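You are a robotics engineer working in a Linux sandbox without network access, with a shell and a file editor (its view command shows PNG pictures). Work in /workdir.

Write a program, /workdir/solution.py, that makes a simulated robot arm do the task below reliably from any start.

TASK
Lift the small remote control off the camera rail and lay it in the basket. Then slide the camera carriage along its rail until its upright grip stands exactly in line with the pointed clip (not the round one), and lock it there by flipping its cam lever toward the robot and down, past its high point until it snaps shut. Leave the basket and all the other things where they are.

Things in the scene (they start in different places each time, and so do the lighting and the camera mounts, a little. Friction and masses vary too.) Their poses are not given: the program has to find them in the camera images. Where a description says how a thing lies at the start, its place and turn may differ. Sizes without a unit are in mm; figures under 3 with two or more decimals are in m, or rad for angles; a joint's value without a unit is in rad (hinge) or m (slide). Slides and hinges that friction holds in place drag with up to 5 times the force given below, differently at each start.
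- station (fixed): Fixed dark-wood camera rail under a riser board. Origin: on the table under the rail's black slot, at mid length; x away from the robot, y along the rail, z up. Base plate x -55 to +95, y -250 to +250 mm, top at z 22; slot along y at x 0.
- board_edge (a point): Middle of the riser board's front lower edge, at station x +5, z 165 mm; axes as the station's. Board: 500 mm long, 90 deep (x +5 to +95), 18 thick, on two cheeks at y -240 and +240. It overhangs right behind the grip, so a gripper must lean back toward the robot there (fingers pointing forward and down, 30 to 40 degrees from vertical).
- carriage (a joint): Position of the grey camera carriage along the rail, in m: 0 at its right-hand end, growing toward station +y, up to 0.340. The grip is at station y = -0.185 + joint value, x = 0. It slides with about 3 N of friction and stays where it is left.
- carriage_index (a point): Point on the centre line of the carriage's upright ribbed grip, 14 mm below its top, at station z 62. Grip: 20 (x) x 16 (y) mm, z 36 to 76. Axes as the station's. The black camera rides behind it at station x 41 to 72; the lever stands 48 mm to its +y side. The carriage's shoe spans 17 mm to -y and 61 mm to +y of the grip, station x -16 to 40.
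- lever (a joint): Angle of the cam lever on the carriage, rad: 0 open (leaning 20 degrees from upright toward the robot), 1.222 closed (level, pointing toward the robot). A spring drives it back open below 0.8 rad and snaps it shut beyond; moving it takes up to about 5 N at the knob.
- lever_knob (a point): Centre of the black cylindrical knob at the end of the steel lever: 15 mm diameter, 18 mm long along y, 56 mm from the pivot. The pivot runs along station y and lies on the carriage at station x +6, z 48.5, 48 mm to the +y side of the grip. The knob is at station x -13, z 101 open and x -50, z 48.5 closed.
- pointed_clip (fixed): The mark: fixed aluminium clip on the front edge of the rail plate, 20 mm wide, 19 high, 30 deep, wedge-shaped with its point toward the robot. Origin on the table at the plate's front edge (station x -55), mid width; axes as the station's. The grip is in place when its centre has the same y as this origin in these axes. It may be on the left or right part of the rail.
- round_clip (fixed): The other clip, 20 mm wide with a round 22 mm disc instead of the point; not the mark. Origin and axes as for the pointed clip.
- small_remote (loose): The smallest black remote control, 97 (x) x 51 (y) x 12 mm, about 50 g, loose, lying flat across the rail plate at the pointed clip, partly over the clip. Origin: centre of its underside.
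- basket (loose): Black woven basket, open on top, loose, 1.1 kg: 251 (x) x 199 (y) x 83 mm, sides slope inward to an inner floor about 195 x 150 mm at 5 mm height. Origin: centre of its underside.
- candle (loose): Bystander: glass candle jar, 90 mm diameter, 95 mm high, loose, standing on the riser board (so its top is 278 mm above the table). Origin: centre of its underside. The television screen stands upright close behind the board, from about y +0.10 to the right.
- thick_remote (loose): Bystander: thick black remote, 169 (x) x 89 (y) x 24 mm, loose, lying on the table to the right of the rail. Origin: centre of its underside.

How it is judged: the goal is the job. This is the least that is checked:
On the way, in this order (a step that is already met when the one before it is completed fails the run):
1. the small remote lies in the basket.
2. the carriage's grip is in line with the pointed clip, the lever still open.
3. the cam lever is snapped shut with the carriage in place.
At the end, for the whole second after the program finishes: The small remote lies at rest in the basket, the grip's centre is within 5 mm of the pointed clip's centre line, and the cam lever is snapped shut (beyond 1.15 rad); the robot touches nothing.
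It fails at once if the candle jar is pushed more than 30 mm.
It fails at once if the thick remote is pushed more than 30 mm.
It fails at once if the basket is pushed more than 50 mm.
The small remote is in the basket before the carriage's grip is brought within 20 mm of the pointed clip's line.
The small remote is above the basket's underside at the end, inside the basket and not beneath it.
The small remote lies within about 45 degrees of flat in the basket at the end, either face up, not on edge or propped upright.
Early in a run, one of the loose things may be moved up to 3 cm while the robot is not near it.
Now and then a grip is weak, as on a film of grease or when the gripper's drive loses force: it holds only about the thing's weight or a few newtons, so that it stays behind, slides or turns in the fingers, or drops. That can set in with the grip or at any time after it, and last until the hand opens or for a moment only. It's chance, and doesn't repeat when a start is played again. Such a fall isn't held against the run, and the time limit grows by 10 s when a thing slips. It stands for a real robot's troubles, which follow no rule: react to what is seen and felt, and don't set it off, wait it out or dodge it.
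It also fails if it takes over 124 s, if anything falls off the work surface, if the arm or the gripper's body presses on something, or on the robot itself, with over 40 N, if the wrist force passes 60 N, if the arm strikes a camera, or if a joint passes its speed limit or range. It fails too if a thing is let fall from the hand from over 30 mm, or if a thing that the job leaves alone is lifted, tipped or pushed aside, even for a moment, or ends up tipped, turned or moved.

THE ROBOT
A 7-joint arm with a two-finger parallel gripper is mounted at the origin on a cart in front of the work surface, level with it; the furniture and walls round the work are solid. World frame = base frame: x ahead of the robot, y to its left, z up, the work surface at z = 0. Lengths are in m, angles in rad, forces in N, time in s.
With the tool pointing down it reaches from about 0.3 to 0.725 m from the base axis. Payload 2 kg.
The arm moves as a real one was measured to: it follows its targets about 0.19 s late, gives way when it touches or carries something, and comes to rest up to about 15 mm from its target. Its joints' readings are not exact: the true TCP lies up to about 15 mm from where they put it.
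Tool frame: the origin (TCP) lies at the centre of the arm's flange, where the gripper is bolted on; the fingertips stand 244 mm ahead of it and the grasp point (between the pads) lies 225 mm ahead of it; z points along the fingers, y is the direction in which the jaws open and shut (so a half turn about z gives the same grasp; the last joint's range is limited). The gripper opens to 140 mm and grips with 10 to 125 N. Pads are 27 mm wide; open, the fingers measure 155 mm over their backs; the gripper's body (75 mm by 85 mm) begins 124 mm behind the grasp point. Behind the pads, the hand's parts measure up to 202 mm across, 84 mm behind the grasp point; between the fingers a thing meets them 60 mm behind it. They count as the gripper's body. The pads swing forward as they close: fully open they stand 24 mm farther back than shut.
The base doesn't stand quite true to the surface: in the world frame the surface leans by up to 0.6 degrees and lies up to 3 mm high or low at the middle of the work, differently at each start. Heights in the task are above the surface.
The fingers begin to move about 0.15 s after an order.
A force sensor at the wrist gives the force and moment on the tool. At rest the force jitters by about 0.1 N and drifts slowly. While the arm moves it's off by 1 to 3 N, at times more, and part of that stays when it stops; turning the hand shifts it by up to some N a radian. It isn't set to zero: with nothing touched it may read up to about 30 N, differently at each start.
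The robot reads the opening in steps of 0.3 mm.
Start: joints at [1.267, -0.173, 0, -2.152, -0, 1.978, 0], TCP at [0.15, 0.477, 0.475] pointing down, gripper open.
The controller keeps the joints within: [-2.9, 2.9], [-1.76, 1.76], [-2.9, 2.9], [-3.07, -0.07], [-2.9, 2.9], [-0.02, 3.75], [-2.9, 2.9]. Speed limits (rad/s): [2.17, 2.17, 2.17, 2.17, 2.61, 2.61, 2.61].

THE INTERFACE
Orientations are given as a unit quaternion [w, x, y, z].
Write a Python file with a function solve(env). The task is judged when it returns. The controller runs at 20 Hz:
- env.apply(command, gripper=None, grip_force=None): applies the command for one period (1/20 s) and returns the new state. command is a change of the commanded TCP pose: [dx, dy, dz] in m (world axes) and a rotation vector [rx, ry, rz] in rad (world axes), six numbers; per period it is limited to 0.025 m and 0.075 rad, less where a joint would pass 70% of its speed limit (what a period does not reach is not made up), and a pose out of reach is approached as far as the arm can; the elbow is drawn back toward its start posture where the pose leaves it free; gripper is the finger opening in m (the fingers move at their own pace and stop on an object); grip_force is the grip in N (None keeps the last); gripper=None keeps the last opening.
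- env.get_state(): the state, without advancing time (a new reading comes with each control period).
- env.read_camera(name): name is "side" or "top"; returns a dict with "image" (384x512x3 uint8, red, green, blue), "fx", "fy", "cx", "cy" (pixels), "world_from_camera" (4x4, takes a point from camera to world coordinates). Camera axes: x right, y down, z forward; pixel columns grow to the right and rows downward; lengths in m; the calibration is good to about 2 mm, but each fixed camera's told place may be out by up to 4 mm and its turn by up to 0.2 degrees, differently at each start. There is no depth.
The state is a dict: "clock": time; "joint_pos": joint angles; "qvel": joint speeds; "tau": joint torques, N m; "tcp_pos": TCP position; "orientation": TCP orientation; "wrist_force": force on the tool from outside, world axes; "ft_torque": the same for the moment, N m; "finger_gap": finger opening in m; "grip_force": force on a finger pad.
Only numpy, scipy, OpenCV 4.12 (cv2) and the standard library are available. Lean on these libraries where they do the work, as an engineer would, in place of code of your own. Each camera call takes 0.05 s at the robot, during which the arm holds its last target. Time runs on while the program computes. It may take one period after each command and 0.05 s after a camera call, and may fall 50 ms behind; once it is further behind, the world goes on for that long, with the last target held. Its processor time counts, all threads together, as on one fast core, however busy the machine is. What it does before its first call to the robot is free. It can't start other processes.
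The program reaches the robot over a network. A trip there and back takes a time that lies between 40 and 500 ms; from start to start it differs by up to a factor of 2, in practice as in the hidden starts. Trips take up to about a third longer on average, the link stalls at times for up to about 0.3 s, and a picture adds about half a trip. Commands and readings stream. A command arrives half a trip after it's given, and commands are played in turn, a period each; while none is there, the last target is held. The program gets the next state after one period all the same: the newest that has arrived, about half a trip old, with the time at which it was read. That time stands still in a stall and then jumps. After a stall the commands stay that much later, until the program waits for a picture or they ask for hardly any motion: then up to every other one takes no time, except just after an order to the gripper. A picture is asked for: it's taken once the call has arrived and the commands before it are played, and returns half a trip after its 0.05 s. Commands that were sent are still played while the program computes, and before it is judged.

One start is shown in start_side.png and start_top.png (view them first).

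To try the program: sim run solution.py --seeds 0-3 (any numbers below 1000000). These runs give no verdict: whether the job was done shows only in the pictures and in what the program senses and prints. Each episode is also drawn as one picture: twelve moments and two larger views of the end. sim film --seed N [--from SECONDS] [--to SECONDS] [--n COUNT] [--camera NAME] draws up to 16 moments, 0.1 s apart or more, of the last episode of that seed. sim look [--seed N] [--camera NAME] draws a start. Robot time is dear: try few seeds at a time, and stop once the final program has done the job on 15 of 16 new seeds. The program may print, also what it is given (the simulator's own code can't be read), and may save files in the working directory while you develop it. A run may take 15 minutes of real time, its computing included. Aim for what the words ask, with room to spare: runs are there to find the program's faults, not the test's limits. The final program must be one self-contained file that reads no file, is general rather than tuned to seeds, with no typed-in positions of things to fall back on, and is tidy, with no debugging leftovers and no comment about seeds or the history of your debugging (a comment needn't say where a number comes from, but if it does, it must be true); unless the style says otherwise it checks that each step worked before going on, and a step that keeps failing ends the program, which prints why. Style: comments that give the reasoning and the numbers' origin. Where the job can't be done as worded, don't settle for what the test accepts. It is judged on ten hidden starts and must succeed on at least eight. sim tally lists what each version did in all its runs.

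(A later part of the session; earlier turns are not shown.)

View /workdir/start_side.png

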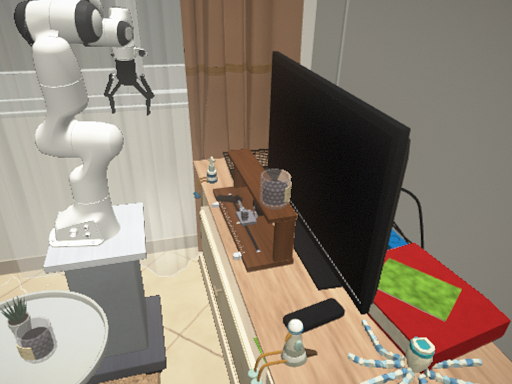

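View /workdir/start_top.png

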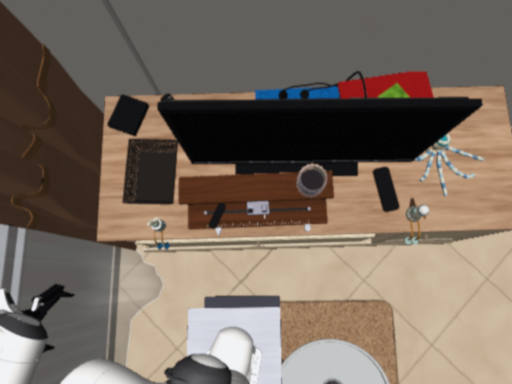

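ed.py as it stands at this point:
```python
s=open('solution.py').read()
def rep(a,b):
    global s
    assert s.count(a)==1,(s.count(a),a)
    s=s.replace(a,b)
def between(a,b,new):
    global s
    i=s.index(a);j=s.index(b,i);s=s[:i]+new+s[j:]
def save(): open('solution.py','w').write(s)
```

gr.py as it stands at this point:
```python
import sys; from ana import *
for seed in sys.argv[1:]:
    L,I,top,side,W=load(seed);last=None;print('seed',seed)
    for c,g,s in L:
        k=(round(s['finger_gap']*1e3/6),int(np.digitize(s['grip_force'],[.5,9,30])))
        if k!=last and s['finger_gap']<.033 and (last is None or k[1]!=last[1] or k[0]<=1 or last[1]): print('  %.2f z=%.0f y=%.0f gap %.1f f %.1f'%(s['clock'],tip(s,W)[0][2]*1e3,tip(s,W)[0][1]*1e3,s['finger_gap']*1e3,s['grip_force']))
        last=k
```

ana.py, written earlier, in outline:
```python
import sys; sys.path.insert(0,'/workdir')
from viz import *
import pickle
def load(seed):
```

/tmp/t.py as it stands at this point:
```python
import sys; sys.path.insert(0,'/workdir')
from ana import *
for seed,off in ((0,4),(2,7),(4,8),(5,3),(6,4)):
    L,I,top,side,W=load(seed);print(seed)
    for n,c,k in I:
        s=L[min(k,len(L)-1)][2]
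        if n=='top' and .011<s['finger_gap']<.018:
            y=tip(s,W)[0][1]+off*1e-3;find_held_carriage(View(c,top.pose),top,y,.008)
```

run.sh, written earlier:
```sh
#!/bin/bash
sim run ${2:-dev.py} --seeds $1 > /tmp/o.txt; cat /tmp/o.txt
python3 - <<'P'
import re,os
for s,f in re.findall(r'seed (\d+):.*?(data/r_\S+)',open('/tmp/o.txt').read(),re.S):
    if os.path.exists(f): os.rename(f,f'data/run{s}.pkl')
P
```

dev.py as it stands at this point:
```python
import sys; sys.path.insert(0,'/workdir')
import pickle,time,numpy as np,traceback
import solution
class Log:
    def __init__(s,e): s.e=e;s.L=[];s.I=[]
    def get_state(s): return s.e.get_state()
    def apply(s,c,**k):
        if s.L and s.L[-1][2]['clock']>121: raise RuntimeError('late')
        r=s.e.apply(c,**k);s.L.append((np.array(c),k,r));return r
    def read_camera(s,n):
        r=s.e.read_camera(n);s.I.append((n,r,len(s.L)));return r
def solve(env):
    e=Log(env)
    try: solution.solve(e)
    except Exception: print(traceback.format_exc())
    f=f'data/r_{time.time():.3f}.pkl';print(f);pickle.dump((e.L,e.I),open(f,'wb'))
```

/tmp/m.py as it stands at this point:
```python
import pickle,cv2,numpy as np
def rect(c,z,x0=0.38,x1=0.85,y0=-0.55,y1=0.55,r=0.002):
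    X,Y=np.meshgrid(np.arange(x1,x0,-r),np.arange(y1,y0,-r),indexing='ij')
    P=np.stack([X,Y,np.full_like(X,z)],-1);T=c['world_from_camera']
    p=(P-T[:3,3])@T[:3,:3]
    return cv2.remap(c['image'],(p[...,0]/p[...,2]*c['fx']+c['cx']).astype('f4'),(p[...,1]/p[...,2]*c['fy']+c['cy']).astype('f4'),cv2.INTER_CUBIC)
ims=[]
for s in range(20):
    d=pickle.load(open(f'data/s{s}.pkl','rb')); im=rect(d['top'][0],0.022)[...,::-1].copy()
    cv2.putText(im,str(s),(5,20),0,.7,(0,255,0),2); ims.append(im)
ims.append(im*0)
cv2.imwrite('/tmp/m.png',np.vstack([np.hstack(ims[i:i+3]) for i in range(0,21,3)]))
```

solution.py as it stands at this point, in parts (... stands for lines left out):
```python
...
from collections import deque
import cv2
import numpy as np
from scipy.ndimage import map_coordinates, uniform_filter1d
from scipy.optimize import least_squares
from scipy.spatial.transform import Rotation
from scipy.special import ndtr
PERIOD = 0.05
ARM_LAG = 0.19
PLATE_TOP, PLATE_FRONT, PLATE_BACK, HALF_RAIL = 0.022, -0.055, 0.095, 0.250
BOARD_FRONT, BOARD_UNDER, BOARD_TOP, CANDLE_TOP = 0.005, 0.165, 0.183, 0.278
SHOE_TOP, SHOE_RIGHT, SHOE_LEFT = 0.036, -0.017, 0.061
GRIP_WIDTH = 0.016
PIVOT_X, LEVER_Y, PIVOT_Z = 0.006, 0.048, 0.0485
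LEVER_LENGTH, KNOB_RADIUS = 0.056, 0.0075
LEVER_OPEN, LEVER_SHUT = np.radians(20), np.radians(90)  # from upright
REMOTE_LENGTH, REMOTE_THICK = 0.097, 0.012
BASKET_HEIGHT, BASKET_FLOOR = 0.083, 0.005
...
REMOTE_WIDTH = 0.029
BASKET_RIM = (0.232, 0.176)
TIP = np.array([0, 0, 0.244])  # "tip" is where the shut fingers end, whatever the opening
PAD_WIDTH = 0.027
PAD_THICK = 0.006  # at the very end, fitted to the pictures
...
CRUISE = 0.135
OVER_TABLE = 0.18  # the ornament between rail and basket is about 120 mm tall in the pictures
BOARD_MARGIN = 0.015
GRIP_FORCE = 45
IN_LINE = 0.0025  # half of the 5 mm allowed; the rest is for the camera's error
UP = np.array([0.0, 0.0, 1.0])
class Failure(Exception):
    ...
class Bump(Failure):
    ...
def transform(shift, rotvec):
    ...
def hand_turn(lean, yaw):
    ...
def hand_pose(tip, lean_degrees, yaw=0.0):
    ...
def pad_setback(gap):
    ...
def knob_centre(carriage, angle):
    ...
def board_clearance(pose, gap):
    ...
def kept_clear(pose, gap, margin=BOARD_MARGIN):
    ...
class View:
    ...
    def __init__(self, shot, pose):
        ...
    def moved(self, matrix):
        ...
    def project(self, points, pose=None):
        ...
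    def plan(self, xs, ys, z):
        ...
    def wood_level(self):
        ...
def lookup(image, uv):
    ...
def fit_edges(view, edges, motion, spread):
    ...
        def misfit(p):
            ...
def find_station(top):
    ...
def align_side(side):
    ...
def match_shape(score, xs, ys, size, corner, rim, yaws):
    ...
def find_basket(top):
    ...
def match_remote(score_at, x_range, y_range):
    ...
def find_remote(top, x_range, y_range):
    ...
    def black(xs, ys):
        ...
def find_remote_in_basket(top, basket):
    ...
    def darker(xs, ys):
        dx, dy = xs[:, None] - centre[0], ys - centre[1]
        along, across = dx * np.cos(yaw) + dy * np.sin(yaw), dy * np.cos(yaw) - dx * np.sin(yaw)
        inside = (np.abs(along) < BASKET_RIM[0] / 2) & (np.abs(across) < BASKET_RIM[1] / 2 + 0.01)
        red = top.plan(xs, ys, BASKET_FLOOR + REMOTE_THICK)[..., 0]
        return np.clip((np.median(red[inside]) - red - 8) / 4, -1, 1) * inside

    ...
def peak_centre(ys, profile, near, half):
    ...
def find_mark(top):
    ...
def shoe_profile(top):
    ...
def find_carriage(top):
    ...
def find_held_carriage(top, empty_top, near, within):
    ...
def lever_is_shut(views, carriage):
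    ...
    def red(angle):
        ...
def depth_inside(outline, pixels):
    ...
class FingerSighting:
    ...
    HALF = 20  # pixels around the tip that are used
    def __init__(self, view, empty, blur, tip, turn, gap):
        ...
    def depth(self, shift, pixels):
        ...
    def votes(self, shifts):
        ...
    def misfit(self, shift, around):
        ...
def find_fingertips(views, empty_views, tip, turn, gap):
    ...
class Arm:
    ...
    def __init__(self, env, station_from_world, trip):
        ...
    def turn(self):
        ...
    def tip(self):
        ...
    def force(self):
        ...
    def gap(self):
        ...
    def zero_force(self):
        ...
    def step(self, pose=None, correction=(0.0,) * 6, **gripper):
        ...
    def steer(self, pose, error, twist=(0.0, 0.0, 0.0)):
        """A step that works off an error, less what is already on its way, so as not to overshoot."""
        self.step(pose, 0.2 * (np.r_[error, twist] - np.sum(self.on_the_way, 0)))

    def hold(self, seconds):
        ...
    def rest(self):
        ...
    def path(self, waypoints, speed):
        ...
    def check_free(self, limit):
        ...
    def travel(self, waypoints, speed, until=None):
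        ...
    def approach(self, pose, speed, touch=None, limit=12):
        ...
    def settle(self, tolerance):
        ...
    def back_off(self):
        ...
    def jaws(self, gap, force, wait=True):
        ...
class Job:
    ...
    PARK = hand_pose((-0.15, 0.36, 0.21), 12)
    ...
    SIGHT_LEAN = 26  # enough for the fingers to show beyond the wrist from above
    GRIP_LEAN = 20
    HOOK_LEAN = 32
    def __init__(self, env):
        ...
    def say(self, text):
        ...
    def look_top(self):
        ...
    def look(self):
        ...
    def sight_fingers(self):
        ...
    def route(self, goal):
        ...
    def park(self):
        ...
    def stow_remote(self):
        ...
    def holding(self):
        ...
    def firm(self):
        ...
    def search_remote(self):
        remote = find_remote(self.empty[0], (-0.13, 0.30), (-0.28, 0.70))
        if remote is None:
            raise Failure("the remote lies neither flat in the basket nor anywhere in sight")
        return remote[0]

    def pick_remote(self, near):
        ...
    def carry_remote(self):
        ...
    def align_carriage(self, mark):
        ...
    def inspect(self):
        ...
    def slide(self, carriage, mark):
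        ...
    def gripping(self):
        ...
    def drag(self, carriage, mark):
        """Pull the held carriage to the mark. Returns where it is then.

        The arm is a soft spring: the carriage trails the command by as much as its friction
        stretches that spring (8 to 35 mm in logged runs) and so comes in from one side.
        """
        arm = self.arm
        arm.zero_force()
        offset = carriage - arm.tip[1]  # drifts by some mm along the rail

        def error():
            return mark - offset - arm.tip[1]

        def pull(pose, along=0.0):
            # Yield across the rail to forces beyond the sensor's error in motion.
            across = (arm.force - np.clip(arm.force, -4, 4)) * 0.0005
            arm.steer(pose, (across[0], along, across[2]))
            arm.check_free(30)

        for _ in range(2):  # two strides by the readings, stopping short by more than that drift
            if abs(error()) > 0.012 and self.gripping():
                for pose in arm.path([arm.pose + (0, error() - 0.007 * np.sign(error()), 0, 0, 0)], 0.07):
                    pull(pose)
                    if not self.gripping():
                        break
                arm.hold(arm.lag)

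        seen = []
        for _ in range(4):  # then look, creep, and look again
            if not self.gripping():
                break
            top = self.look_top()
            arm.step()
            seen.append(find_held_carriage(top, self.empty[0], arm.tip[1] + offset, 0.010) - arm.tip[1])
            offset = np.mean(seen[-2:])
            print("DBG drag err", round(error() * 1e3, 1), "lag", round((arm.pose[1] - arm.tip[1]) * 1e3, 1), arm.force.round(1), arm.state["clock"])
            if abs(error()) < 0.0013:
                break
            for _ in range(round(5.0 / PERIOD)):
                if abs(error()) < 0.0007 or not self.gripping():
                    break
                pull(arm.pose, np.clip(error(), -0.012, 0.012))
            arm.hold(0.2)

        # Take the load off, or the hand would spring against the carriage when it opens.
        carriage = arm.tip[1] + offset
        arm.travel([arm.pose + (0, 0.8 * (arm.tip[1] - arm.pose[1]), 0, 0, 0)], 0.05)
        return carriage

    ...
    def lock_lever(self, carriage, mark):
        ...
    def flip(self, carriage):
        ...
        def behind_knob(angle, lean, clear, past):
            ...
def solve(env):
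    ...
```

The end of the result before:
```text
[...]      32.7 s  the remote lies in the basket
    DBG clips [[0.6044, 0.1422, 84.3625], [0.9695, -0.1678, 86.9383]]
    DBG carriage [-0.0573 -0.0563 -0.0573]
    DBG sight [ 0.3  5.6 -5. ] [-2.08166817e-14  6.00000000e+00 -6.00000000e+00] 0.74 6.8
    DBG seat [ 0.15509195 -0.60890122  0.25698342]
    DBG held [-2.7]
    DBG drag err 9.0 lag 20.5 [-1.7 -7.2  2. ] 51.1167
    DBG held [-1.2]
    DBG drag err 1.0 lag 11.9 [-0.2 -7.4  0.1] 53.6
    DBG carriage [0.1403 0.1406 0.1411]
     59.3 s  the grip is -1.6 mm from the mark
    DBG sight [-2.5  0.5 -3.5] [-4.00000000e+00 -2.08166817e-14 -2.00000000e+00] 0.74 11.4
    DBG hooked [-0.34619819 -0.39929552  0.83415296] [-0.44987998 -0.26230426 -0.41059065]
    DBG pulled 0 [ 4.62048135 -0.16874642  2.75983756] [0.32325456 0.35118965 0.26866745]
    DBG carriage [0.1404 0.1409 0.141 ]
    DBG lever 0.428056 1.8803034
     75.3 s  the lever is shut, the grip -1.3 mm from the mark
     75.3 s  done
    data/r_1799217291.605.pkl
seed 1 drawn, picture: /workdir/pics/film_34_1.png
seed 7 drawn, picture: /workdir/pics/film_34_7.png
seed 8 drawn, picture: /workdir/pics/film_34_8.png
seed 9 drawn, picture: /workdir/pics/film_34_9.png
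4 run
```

```bash
cd /workdir; python3 - <<'E'
from ed import *
rep('''        self.step(pose, 0.2 * (np.r_[error, twist] - np.sum(self.on_the_way, 0)))
''','''        correction = 0.2 * (np.r_[error, twist] - np.sum(self.on_the_way, 0))
        self.step(pose, correction)
        return correction
''')
rep('''            arm.steer(pose, (across[0], along, across[2]))
            arm.check_free(30)
''','''            arm.check_free(30)
            return arm.steer(pose, (across[0], along, across[2]))[1]
''')
rep("seen = []\n","seen, crept = [], 0.0\n")
rep("                pull(arm.pose, np.clip","                crept += pull(arm.pose, np.clip")
rep("        arm.travel([arm.pose + (0, 0.8 * (arm.tip[1] - arm.pose[1]), 0, 0, 0)], 0.05)","        stretch = arm.pose[1] + crept - arm.tip[1]\n        arm.travel([arm.pose - (0, 0.8 * stretch, 0, 0, 0)], 0.05)")
save()
E
cat > drop.py <<'E'
import sys; sys.path.insert(0,'/workdir')
import pickle,time,numpy as np,traceback
import solution,dev
class Drop(dev.Log):
    job=None;n=0
    def apply(s,c,**k):
        j=s.job
        if j and s.n==0 and j.holding() and j.arm.tip[2]>.1 and j.arm.pose[1]>s.at: s.n=1
        if 0<s.n<8:
            s.n+=1;k=dict(gripper=.036 if s.n<8 else 0.)
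        return super().apply(c,**k)
def solve(env):
    e=Drop(env)
    try:
        j=solution.Job(e);e.job=j
        r=j.search_remote()
        key=round(np.linalg.inv(j.top.pose@np.linalg.inv(j.top.shot['world_from_camera']))[1,3],2)
        e.at=AT[min(AT,key=lambda k:abs(k-key))];print('drop at',e.at)
        j.stow_remote()
    except Exception: print(traceback.format_exc()[-300:])
    f=f'data/r_{time.time():.3f}.pkl';print(f);pickle.dump((e.L,e.I),open(f,'wb'))
AT={-.17:0.0,-.14:.2,-.09:.29,-.07:.34}
E
./run.sh 10,11,12,18 drop.py | grep -v -e settle -e trip| cut -c1-170
```

```text
seed 10: ran (28.28 s, 0.2 s of it while the program computed)
  peaks (forces smoothed over 0.04 s; joint_speed as a share of its limit): {'wrist_N': 14.14, 'joint_speed': 0.22}
  printed:
    DBG remote [-0.014 -0.147] -30 0.75
    drop at 0.0
    DBG remote [-0.014 -0.147] -30 0.75
    DBG sight [-4.5  7.  -6.1] [-6.  8. -4.] 0.65 8.5
    DBG remote [-0.013 -0.147] -28 0.74
      8.9 s  grasping the remote at [-0.022 -0.142]
    DBG touch 22 [-0.00858076  0.00465897] [-3.68195304  1.49948003 -0.13465612]
    DBG closed 0.02686 [ 5.0186309  -2.80504886  4.18551948] [ 3.38401409 -1.54766942 -5.7587813 ] 44.944201771650114
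     22.4 s  the remote has slipped out of the fingers
    DBG in basket [0.061 0.416] 7 0.56
     25.3 s  the remote lies in the basket
    data/r_1799217392.600.pkl
seed 11: ran (59.28 s, 0.11 s of it while the program computed)
  peaks (forces smoothed over 0.04 s; joint_speed as a share of its limit): {'wrist_N': 17.31, 'joint_speed': 0.26}
  printed:
    DBG remote [-0.022  0.137] -13 0.75
    drop at 0.2
    DBG remote [-0.022  0.137] -13 0.75
    DBG sight [-10.4   3.1  -4.4] [-12.   4.  -2.] 0.68 6.1
    DBG remote [-0.022  0.137] -13 0.75
      8.9 s  grasping the remote at [-0.022  0.137]
    DBG touch 16 [0. 0.] [ 0.04310665 -0.55968877 -3.84247908]
    DBG closed 0.027176 [5.80200237 1.87117966 3.81807911] [ 1.96519391  0.32253656 -3.27040616] 44.480851310606226
     20.5 s  the remote has slipped out of the fingers
    DBG in basket [-0.008  0.432] -83 0.2
    DBG remote [-0.017  0.297] -48 0.74
    DBG sight [-11.8  -0.2  -2.6] [-1.20000000e+01 -2.08166817e-14 -4.00000000e+00] 0.39 5.4
    DBG remote [-0.017  0.297] -48 0.74
     27.9 s  grasping the remote at [-0.017  0.297]
    DBG touch 16 [0. 0.] [-0.5757808  -0.92207864 -2.24369655]
    DBG closed 0.02686 [5.40274818 2.91115542 3.57473193] [ 2.19044797  1.16475823 -5.36998341] 45.31552078956338
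    DBG floor -1.3644457830795618 0.028755999999999997
    DBG in basket [0.072 0.454] 7 0.8
     56.5 s  the remote lies in the basket
    data/r_1799217449.357.pkl
seed 12: stopped at 81.78 s: the arm or the gripper's body pressed on something with over 40 N (gripper body on figurine_2_c4) (81.78 s, 0.09 s of it while the program co
  peaks (forces smoothed over 0.04 s; joint_speed as a share of its limit): {'wrist_N': 19.9, 'joint_speed': 0.26}
  printed:
    DBG remote [-0.022 -0.156] -18 0.81
    drop at 0.29
    DBG remote [-0.022 -0.156] -18 0.81
    DBG sight [-5.6  5.1 -6.8] [-6.  6. -6.] 0.62 7.6
    DBG remote [-0.022 -0.156] -18 0.81
      8.1 s  grasping the remote at [-0.022 -0.156]
    DBG touch 16 [0. 0.] [-1.67332157  0.6672535  -1.06709476]
    DBG closed 0.029703999999999998 [ 4.14049761 -1.57521163  3.6126838 ] [ 3.68551178 -1.54567987 -5.98792535] 4.503420231962991
     16.0 s  the grip is weak, gripping anew
    DBG closed 0.027176 [ 3.96774994 -3.87525709  3.90318814] [ 2.90115502 -2.19231984 -4.83095754] 44.44424878924082
     24.4 s  the remote has slipped out of the fingers
    DBG in basket [0.036 0.416] -90 0.19
    DBG remote [-0.043  0.285] -17 0.72
    DBG sight [-4.9  5.5 -5.9] [ -8. -10.   2.] 0.48 8.0
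    DBG remote [-0.043  0.285] -17 0.72
     31.9 s  grasping the remote at [-0.043  0.285]
    DBG touch 16 [0. 0.] [11.49888939  8.93020463 20.73070793]
    DBG closed 0.0 [-35.97805675 -16.53368603  -8.68855718] [-11.89066645  -4.6396776   -4.03322811] 2.5499645659334647
     43.9 s  the jaws shut on nothing
    DBG sight [-7.6  3.1 -3.3] [-8.00000000e+00  2.00000000e+00 -2.08166817e-14] 0.45 13.0
    DBG remote [-0.049  0.29 ] -32 0.71
     50.9 s  grasping the remote at [-0.049  0.29 ]
    DBG touch 16 [0. 0.] [ 2.93463009 -4.125755   13.8477763 ]
    DBG closed 0.0 [13.55611358 19.83020089  9.50994143] [ 2.0887202   3.51714467 -2.89384721] 0.0
     61.8 s  the jaws shut on nothing
    DBG sight [-4.8  3.9 -5.2] [-4.  4. -6.] 0.51 7.3
    DBG remote [-0.049  0.29 ] -32 0.72
     69.6 s  grasping the remote at [-0.049  0.29 ]
    DBG touch 16 [0. 0.] [ 2.83878037 -4.91457605 -1.61715645]
    DBG closed 0.029071999999999997 [ 8.20877531 13.069076    5.79678219] [ 4.74569257  3.54783985 -6.89760993] 10.6467390130274
     80.8 s  the grip is weak, gripping anew
seed 18: ran (104.52 s, 0.29 s of it while the program computed)
  peaks (forces smoothed over 0.04 s; joint_speed as a share of its limit): {'wrist_N': 45.39, 'joint_speed': 0.24}
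  printed:
    DBG remote [-0.012  0.138] -12 0.69
    drop at 0.34
    DBG remote [-0.012  0.138] -12 0.69
    DBG sight [-4.5  7.2 -6.4] [-6.  8. -4.] 0.53 7.2
    DBG remote [-0.012  0.138] -12 0.69
      8.2 s  grasping the remote at [-0.012  0.138]
    DBG touch 18 [0. 0.] [-0.03978116  0.7529824  -0.38043296]
    DBG closed 0.02686 [ 5.46845388 -0.45941899  3.64695036] [ 4.83851473  1.32859146 -5.68108059] 44.324992870824644
     21.1 s  the remote has slipped out of the fingers
    DBG in basket [-0.021  0.357] -71 0.18
    DBG remote [-0.046  0.377] -43 0.75
    DBG sight [-3.6  7.7 -6.6] [-4.  4. -6.] 0.36 6.4
    DBG remote [-0.046  0.377] -43 0.76
     28.9 s  grasping the remote at [-0.046  0.377]
     34.1 s  the hand met something at [-0.048  0.376  0.104]
    DBG in basket [-0.021  0.357] -71 0.18
    DBG remote [-0.046  0.377] -43 0.75
    DBG sight [-4.1  6.9 -6.5] [-4.  4. -8.] 0.39 8.0
    DBG remote [-0.046  0.377] -43 0.75
     44.6 s  grasping the remote at [-0.046  0.377]
     50.0 s  the hand met something at [-0.048  0.377  0.104]
    DBG in basket [-0.021  0.357] -71 0.18
    DBG remote [-0.046  0.377] -43 0.75
    DBG sight [-4.7  4.2 -5.2] [-4.  2. -6.] 0.38 7.5
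    DBG remote [-0.045  0.376] -43 0.76
     60.5 s  grasping the remote at [-0.045  0.376]
     65.7 s  the hand met something at [-0.047  0.375  0.104]
    DBG in basket [-0.021  0.357] -71 0.18
    DBG remote [-0.046  0.377] -43 0.75
    DBG sight [-4.4  4.8 -5.2] [-6.00000000e+00 -2.08166817e-14 -2.00000000e+00] 0.4 9.4
    DBG remote [-0.046  0.377] -43 0.75
     76.3 s  grasping the remote at [-0.046  0.377]
     81.7 s  the hand met something at [-0.046  0.38   0.076]
    DBG in basket [-0.013  0.357] -71 0.18
    DBG remote [-0.045  0.376] -43 0.75
    DBG sight [-4.3  4.2 -5.3] [-4.  4. -8.] 0.42 7.9
    DBG remote [-0.046  0.377] -43 0.75
     92.0 s  grasping the remote at [-0.046  0.377]
     97.4 s  the hand met something at [-0.047  0.379  0.07 ]
    DBG in basket [-0.013  0.357] -71 0.18
    ent call last):
      File "/workdir/drop.py", line 19, in solve
        j.stow_remote()
        ~~~~~~~~~~~~~^^
      File "/workdir/solution.py", line 678, in stow_remote
        raise Failure("the remote did not get into the basket in six tries")
    solution.Failure: the remote did not get into the basket in six tries
    
    data/r_1799217494.016.pkl
seed 10 drawn, picture: /workdir/pics/film_38_10.png
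seed 11 drawn, picture: /workdir/pics/film_38_11.png
seed 12 drawn, picture: /workdir/pics/film_38_12.png
seed 18 drawn, picture: /workdir/pics/film_38_18.png
4 run
```

```bash
cd /workdir; python3 gr.py 10; cat > parks.py <<'E'
from ana import *
rows=[]
for seed in sys.argv[1:]:
    L,I,top,side,W=load(seed)
    for n,c,k in I[2:]:
        s=L[min(k,len(L)-1)][2]
        if n=='top' and tip(s,W)[0][0]<-.12:
            im=View(c,top.pose).plan(np.arange(.28,-.16,-.001),np.arange(.65,-.3,-.001),.02)[...,::-1];rows.append((255*(im/255)**.6).astype('u1')[:440,:950]);break
cv2.imwrite('/tmp/m.png',np.vstack(rows))
E
python3 parks.py 10 11 18
```

View /tmp/m.png

View /workdir/pics/film_38_12.png

```text
seed 10
  17.93 z=32 y=-150 gap 29.7 f 3.0
  17.98 z=32 y=-151 gap 27.2 f 39.2
  18.03 z=32 y=-151 gap 26.9 f 44.9
  22.37 z=139 y=53 gap 3.2 f 0.0
  22.42 z=139 y=61 gap 0.0 f 0.0
```

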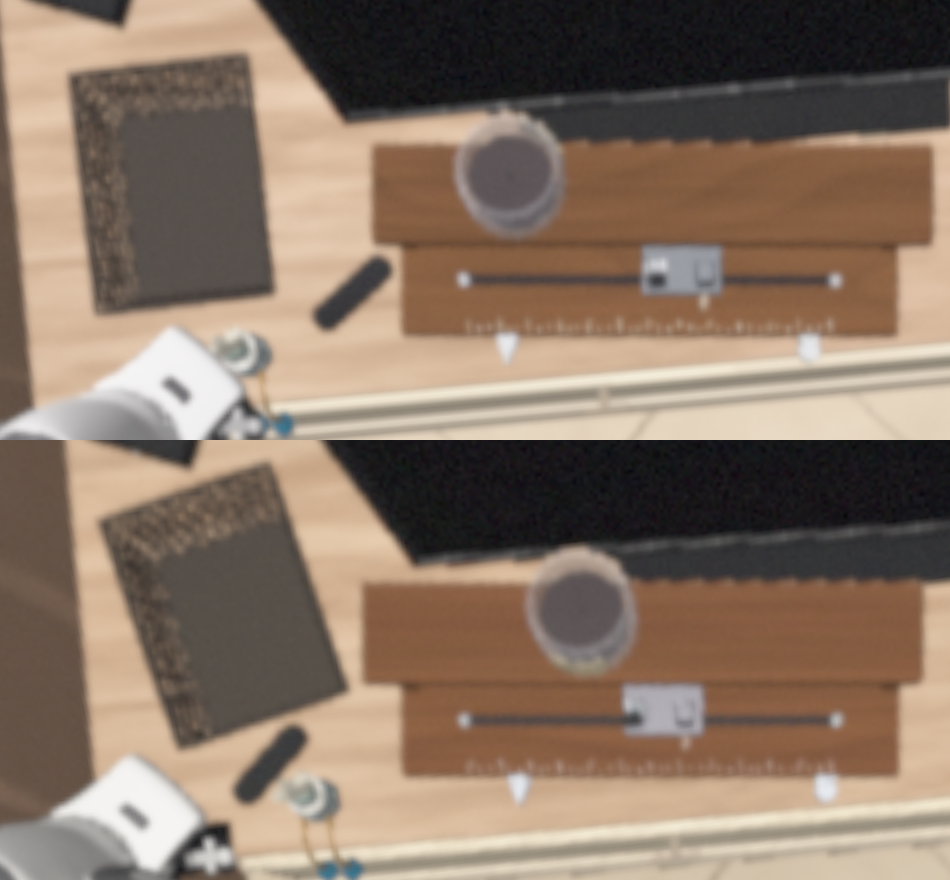

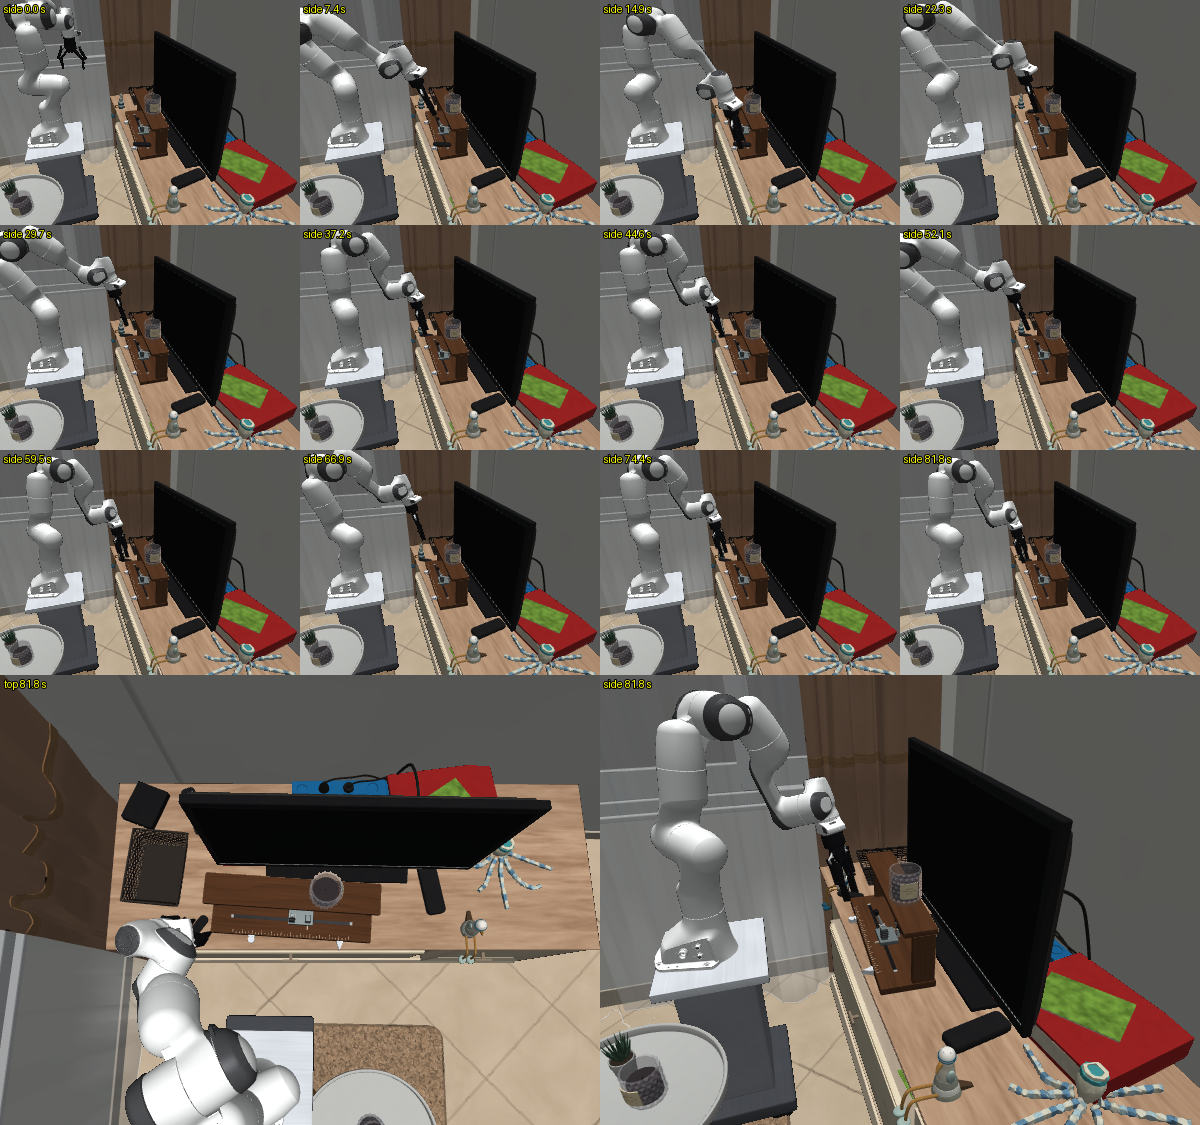

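```bash
cd /workdir; python3 - <<'E'
from ana import *
L,I,top,side,W=load(10)
c=I[-2][1];im=View(c,top.pose).plan(np.arange(.28,-.16,-.001),np.arange(.65,-.3,-.001),.02)[...,::-1];a=(255*(im/255)**.6).astype('u1')[:440,:950]
u,v=side.project([0,.05,.05]).astype(int)
b=cv2.resize(I[-1][1]['image'][v-33:v+30,u-65:u+70,::-1],(950,440),interpolation=cv2.INTER_CUBIC)
cv2.imwrite('/tmp/m.png',np.vstack([a,b]))
print(find_remote(View(c,top.pose),(-.13,.3),(-.28,.7)))
E
```

View /tmp/m.png

```text
DBG remote [0.3 0.6] 71 0.47
(array([0.3, 0.6]), np.float64(1.2479104151759455))
```

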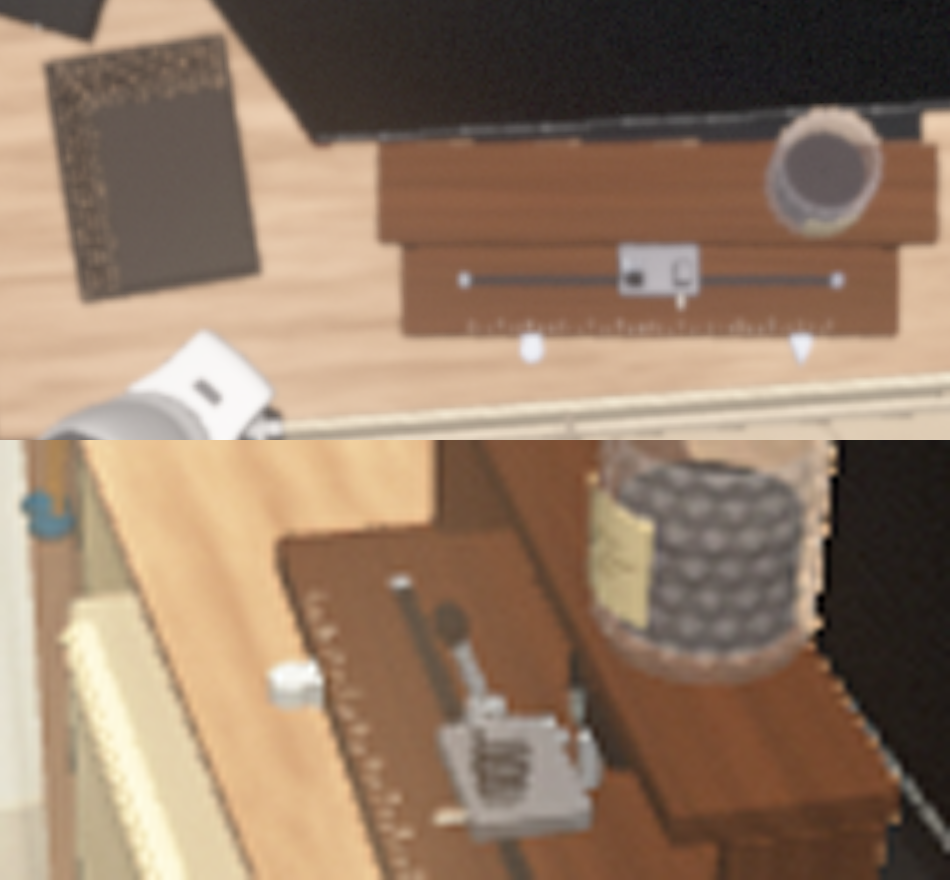

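```bash
cd /workdir; sim film --seed 10 --from 21.6 --to 23.1 --n 12 --camera side; python3 - <<'E'
import cv2,glob,os
f=max(glob.glob('/workdir/pics/part_*'),key=os.path.getmtime);im=cv2.imread(f);print(f,im.shape)
import numpy as np
t=[cv2.resize(im[r*225+75:r*225+215,c*300+85:c*300+185],None,fx=3,fy=3,interpolation=cv2.INTER_CUBIC) for r in range(3) for c in range(4)]
cv2.imwrite('/tmp/m.png',np.vstack([np.hstack(t[:6]),np.hstack(t[6:])]))
E
```

View /tmp/m.png

```text
picture: /workdir/pics/part_1_10.png
/workdir/pics/part_1_10.png (675, 1200, 3)
```

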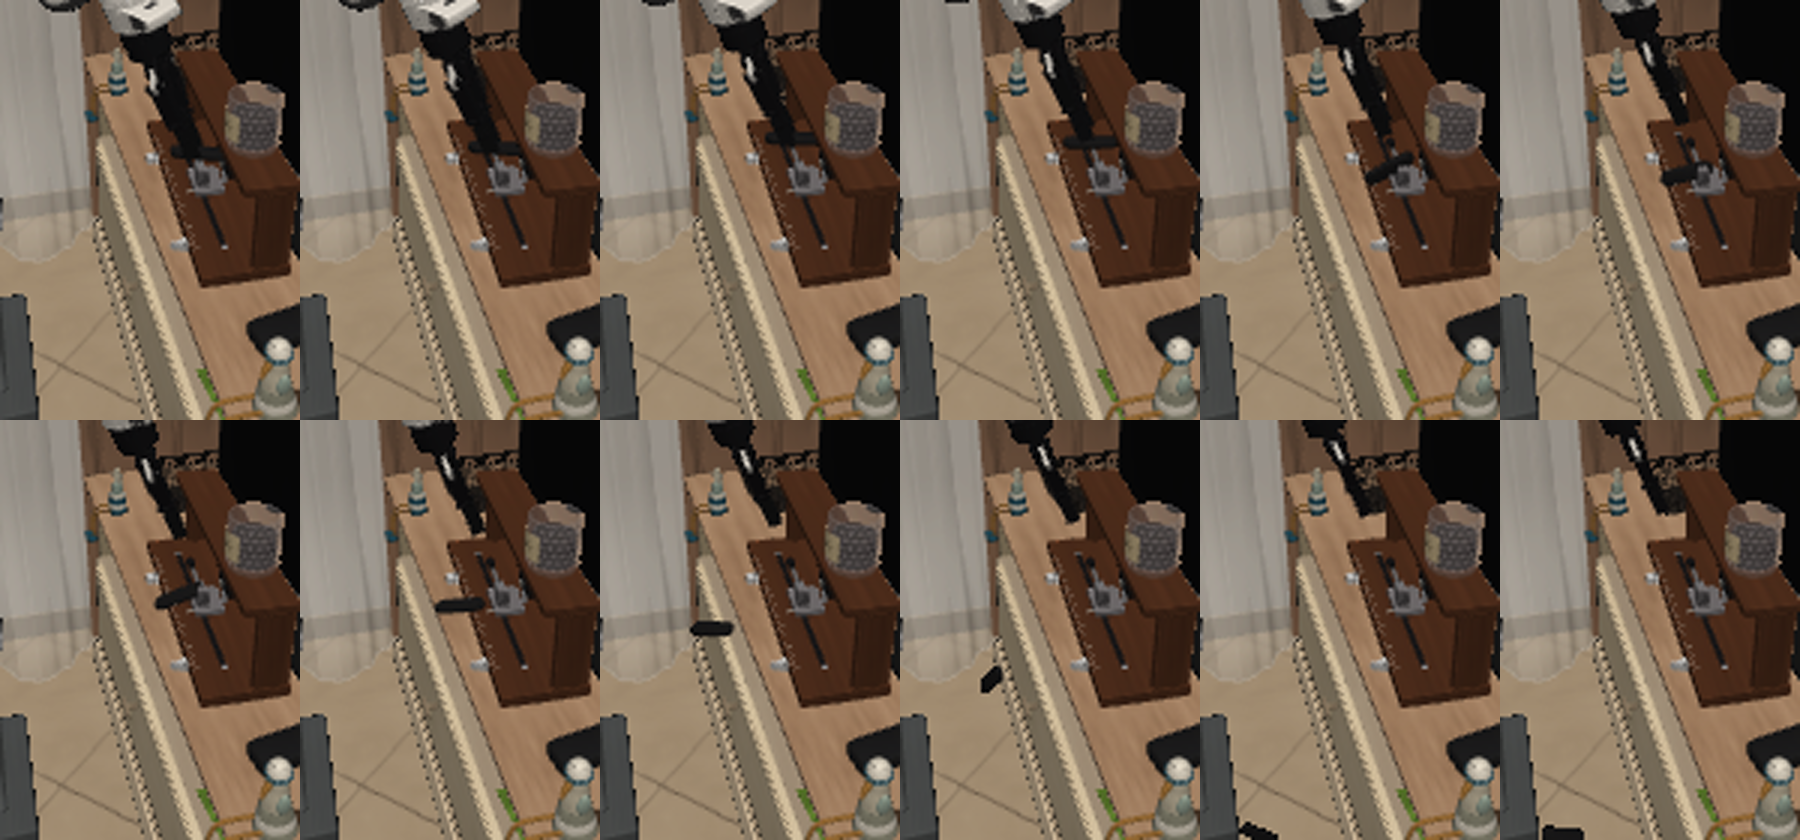

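```bash
cd /workdir; python3 - <<'E'
from ana import *
L,I,top,side,W=load(10)
v=View(I[-2][1],top.pose);print(find_basket(top),find_basket(v),top.wood_level(),v.wood_level())
find_remote_in_basket(v,find_basket(v));find_remote_in_basket(top,find_basket(top))
for w in (top,v): print(w.plan(np.arange(.2,-.02,-.02),np.arange(.58,.36,-.012),.017)[...,0].round().astype(int))
E
```

```text
(array([0.1, 0.5]), np.float64(0.15707963267948966)) (array([0.1, 0.5]), np.float64(0.15707963267948966)) 89.76367 90.41113
DBG in basket [0.1 0.4] 7 0.56
DBG in basket [0.1 0.4] 7 0.56
[[ 76  54  68  51  45  75  58  59  67  68  76  75  80  73 187 193 170  37  25]
 [ 47  73  81  71  67  53  66  52  56  53  53  54  54  49 186 206 205 198  61]
 [ 54  52  53  54  54  54  54  53  53  54  54  53  54  54 153 216 219 219 216]
 [ 68  58  61  55  55  54  55  54  54  54  55  54  55  54  89 195 193 190 191]
 [ 67  59  67  54  55  55  56  55  56  54  55  55  55  55  58 181 190 196 200]
 [ 60  56  69  57  55  56  56  55  55  55  55  56  56  55  53 171 199 203 203]
 [ 61  81  63  63  55  55  56  56  56  56  56  57  56  58  57 143 208 211 211]
 [ 67  60  68  65  57  56  57  56  57  58  57  58  58  57  58  87 213 209 208]
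 [107  72  61  67  60  58  57  58  58  58  58  58  58  59  59  59 207 211 211]
 [183  51  76  67  57  58  58  58  58  59  60  60  61  59  58  58 170 211 210]
 [184  61  73  64  64  57  56  53  52  52  58  70  94 121 146 181 200 203 200]]
[[ 77  54  67  50  45  74  58  58  68  69  75  77  81  73 187 193 171  37  25]
 [ 47  73  80  72  67  52  66  52  56  54  54  53  53  49 186 205 206 199  61]
 [ 53  54  53  54  53  54  54  54  54  55  53  54  54  53 153 217 219 219 217]
 [ 68  59  61  54  54  54  54  55  54  55  55  55  55  54  89 195 194 191 192]
 [ 66  59  66  54  55  54  54  55  55  55  56  56  56  55  58 182 190 196 201]
 [ 62  56  69  57  55  56  55  55  56  56  56  56  56  57  53 172 200 203 204]
 [ 62  80  63  63  57  57  57  56  57  57  57  57  56  57  56 143 208 212 211]
 [ 67  60  69  65  57  58  58  57  57  58  58  58  59  58  58  87 213 210 208]
 [108  72  60  67  62  58  60  58  59  59  58  60  59  60  60  59 207 212 211]
 [184  50  76  69  58  60  59  60  59  60  59  60  61  60  61  59 170 212 211]
 [183  62  73  65  65  58  56  55  53  53  59  71  95 122 146 182 201 203 201]]
```

```bash
cd /workdir; python3 - <<'E'
from ed import *
rep('''        return np.clip((np.median(red[inside]) - red - 8) / 4, -1, 1) * inside''','''        floor = np.percentile(red[inside], 30)  # the table shows through the walls: they are lighter
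        return np.clip((floor - red - 7) / 4, -1, 1) * inside''')
rep("find_remote(self.empty[0], (-0.13, 0.30), (-0.28, 0.70))","find_remote(self.empty[0], (-0.13, 0.15), (-0.28, self.basket[0][1]))")
save()
E
cat > /tmp/t.py <<'E'
import sys; sys.path.insert(0,'/workdir')
from ana import *
import io,contextlib,glob,re
def q(f,*a):
    b=io.StringIO()
    with contextlib.redirect_stdout(b): f(*a)
    return float(b.getvalue().split()[-1])
e=[];r=[]
for s in range(20):
    c=pickle.load(open(f'data/s{s}.pkl','rb'))['top'][0];top=find_station(View(c,c['world_from_camera']));b=find_basket(top)
    e.append(q(find_remote_in_basket,top,b));r.append(q(find_remote,top,(-.13,.15),(-.28,b[0][1])))
print('empty basket',e,'\nremote on rail',r)
for f in sorted(glob.glob('data/run*.pkl')):
    s=re.findall(r'\d+',f)[0];L,I,top,side,W=load(s);o=[]
    for n,c,k in I[2:]:
        st=L[min(k,len(L)-1)][2];t=tip(st,W)[0]
        if n=='top' and t[0]<-.09 and t[1]>.3:
            v=View(c,top.pose);b=find_basket(v);o.append((q(find_remote_in_basket,v,b),q(find_remote,v,(-.13,.15),(-.28,b[0][1]))))
    print(s,o)
E
python3 /tmp/t.py
```

```text
empty basket [0.21, 0.18, 0.24, 0.19, 0.18, 0.18, 0.18, 0.29, 0.25, 0.18, 0.18, 0.21, 0.21, 0.18, 0.19, 0.18, 0.24, 0.18, 0.18, 0.18] 
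remote on rail [0.76, 0.73, 0.74, 0.79, 0.69, 0.72, 0.7, 0.77, 0.81, 0.74, 0.75, 0.75, 0.81, 0.75, 0.74, 0.71, 0.71, 0.7, 0.69, 0.71]
0 [(0.75, 0.47)]
1 [(0.8, 0.45)]
10 []
11 [(0.21, 0.74)]
18 [(0.18, 0.75), (0.18, 0.75), (0.18, 0.75), (0.18, 0.75), (0.18, 0.75), (0.18, 0.75)]
2 [(0.75, 0.47)]
3 [(0.78, 0.47)]
4 [(0.81, 0.47)]
5 [(0.18, 0.71), (0.18, 0.68), (0.8, 0.46)]
6 [(0.18, 0.69), (0.85, 0.35)]
7 [(0.8, 0.47)]
8 [(0.79, 0.46)]
9 [(0.81, 0.46)]
```

```bash
cd /workdir; cat > moved.py <<'E'
from ana import *
import io,contextlib
rows=[]
for s in sys.argv[1:]:
    L,I,top,side,W=load(s);o=[];last=None
    for n,c,k in I[2:]:
        st=L[min(k,len(L)-1)][2];t=tip(st,W)[0]
        if n=='top' and t[0]<-.09 and t[1]>.3: last=View(c,top.pose)
    if last is None: continue
    with contextlib.redirect_stdout(io.StringIO()) as b: find_remote(last,(-.13,.09),(-.25,.25))
    print(s,(find_basket(last)[0]-find_basket(top)[0])*1e3,b.getvalue().strip())
    d=np.abs(last.image-top.image).max(-1)[90:260,90:450];d=(d*4).clip(0,255).astype('u1');cv2.putText(d,s,(300,20),0,.7,255,2);rows.append(d)
rows+=[rows[0]*0]*(-len(rows)%4)
cv2.imwrite('/tmp/m.png',np.vstack([np.hstack(rows[i:i+4]) for i in range(0,len(rows),4)]))
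E
python3 moved.py 0 1 2 3 4 5 6 7 8 9 11 18
```

View /tmp/m.png

```text
0 [0. 0.] DBG remote [-0.  -0.1] -90 0.33
1 [0. 0.] DBG remote [-0.   0.1] -92 0.27
2 [0. 0.] DBG remote [-0.  -0.1] -90 0.35
3 [0. 0.] DBG remote [ 0.  -0.1] -90 0.19
4 [0. 0.] DBG remote [-0.  -0.1] -90 0.31
5 [0. 0.] DBG remote [ 0.  -0.1] -90 0.19
6 [0. 0.] DBG remote [0.  0.1] -90 0.19
7 [4. 0.] DBG remote [-0.  -0.1] -90 0.21
8 [0. 0.] DBG remote [ 0.  -0.2] -90 0.19
9 [0. 0.] DBG remote [ 0.  -0.1] -90 0.19
11 [0. 0.] DBG remote [-0.  -0.1] -90 0.37
18 [12.  0.] DBG remote [-0.   0.1] -90 0.31
```

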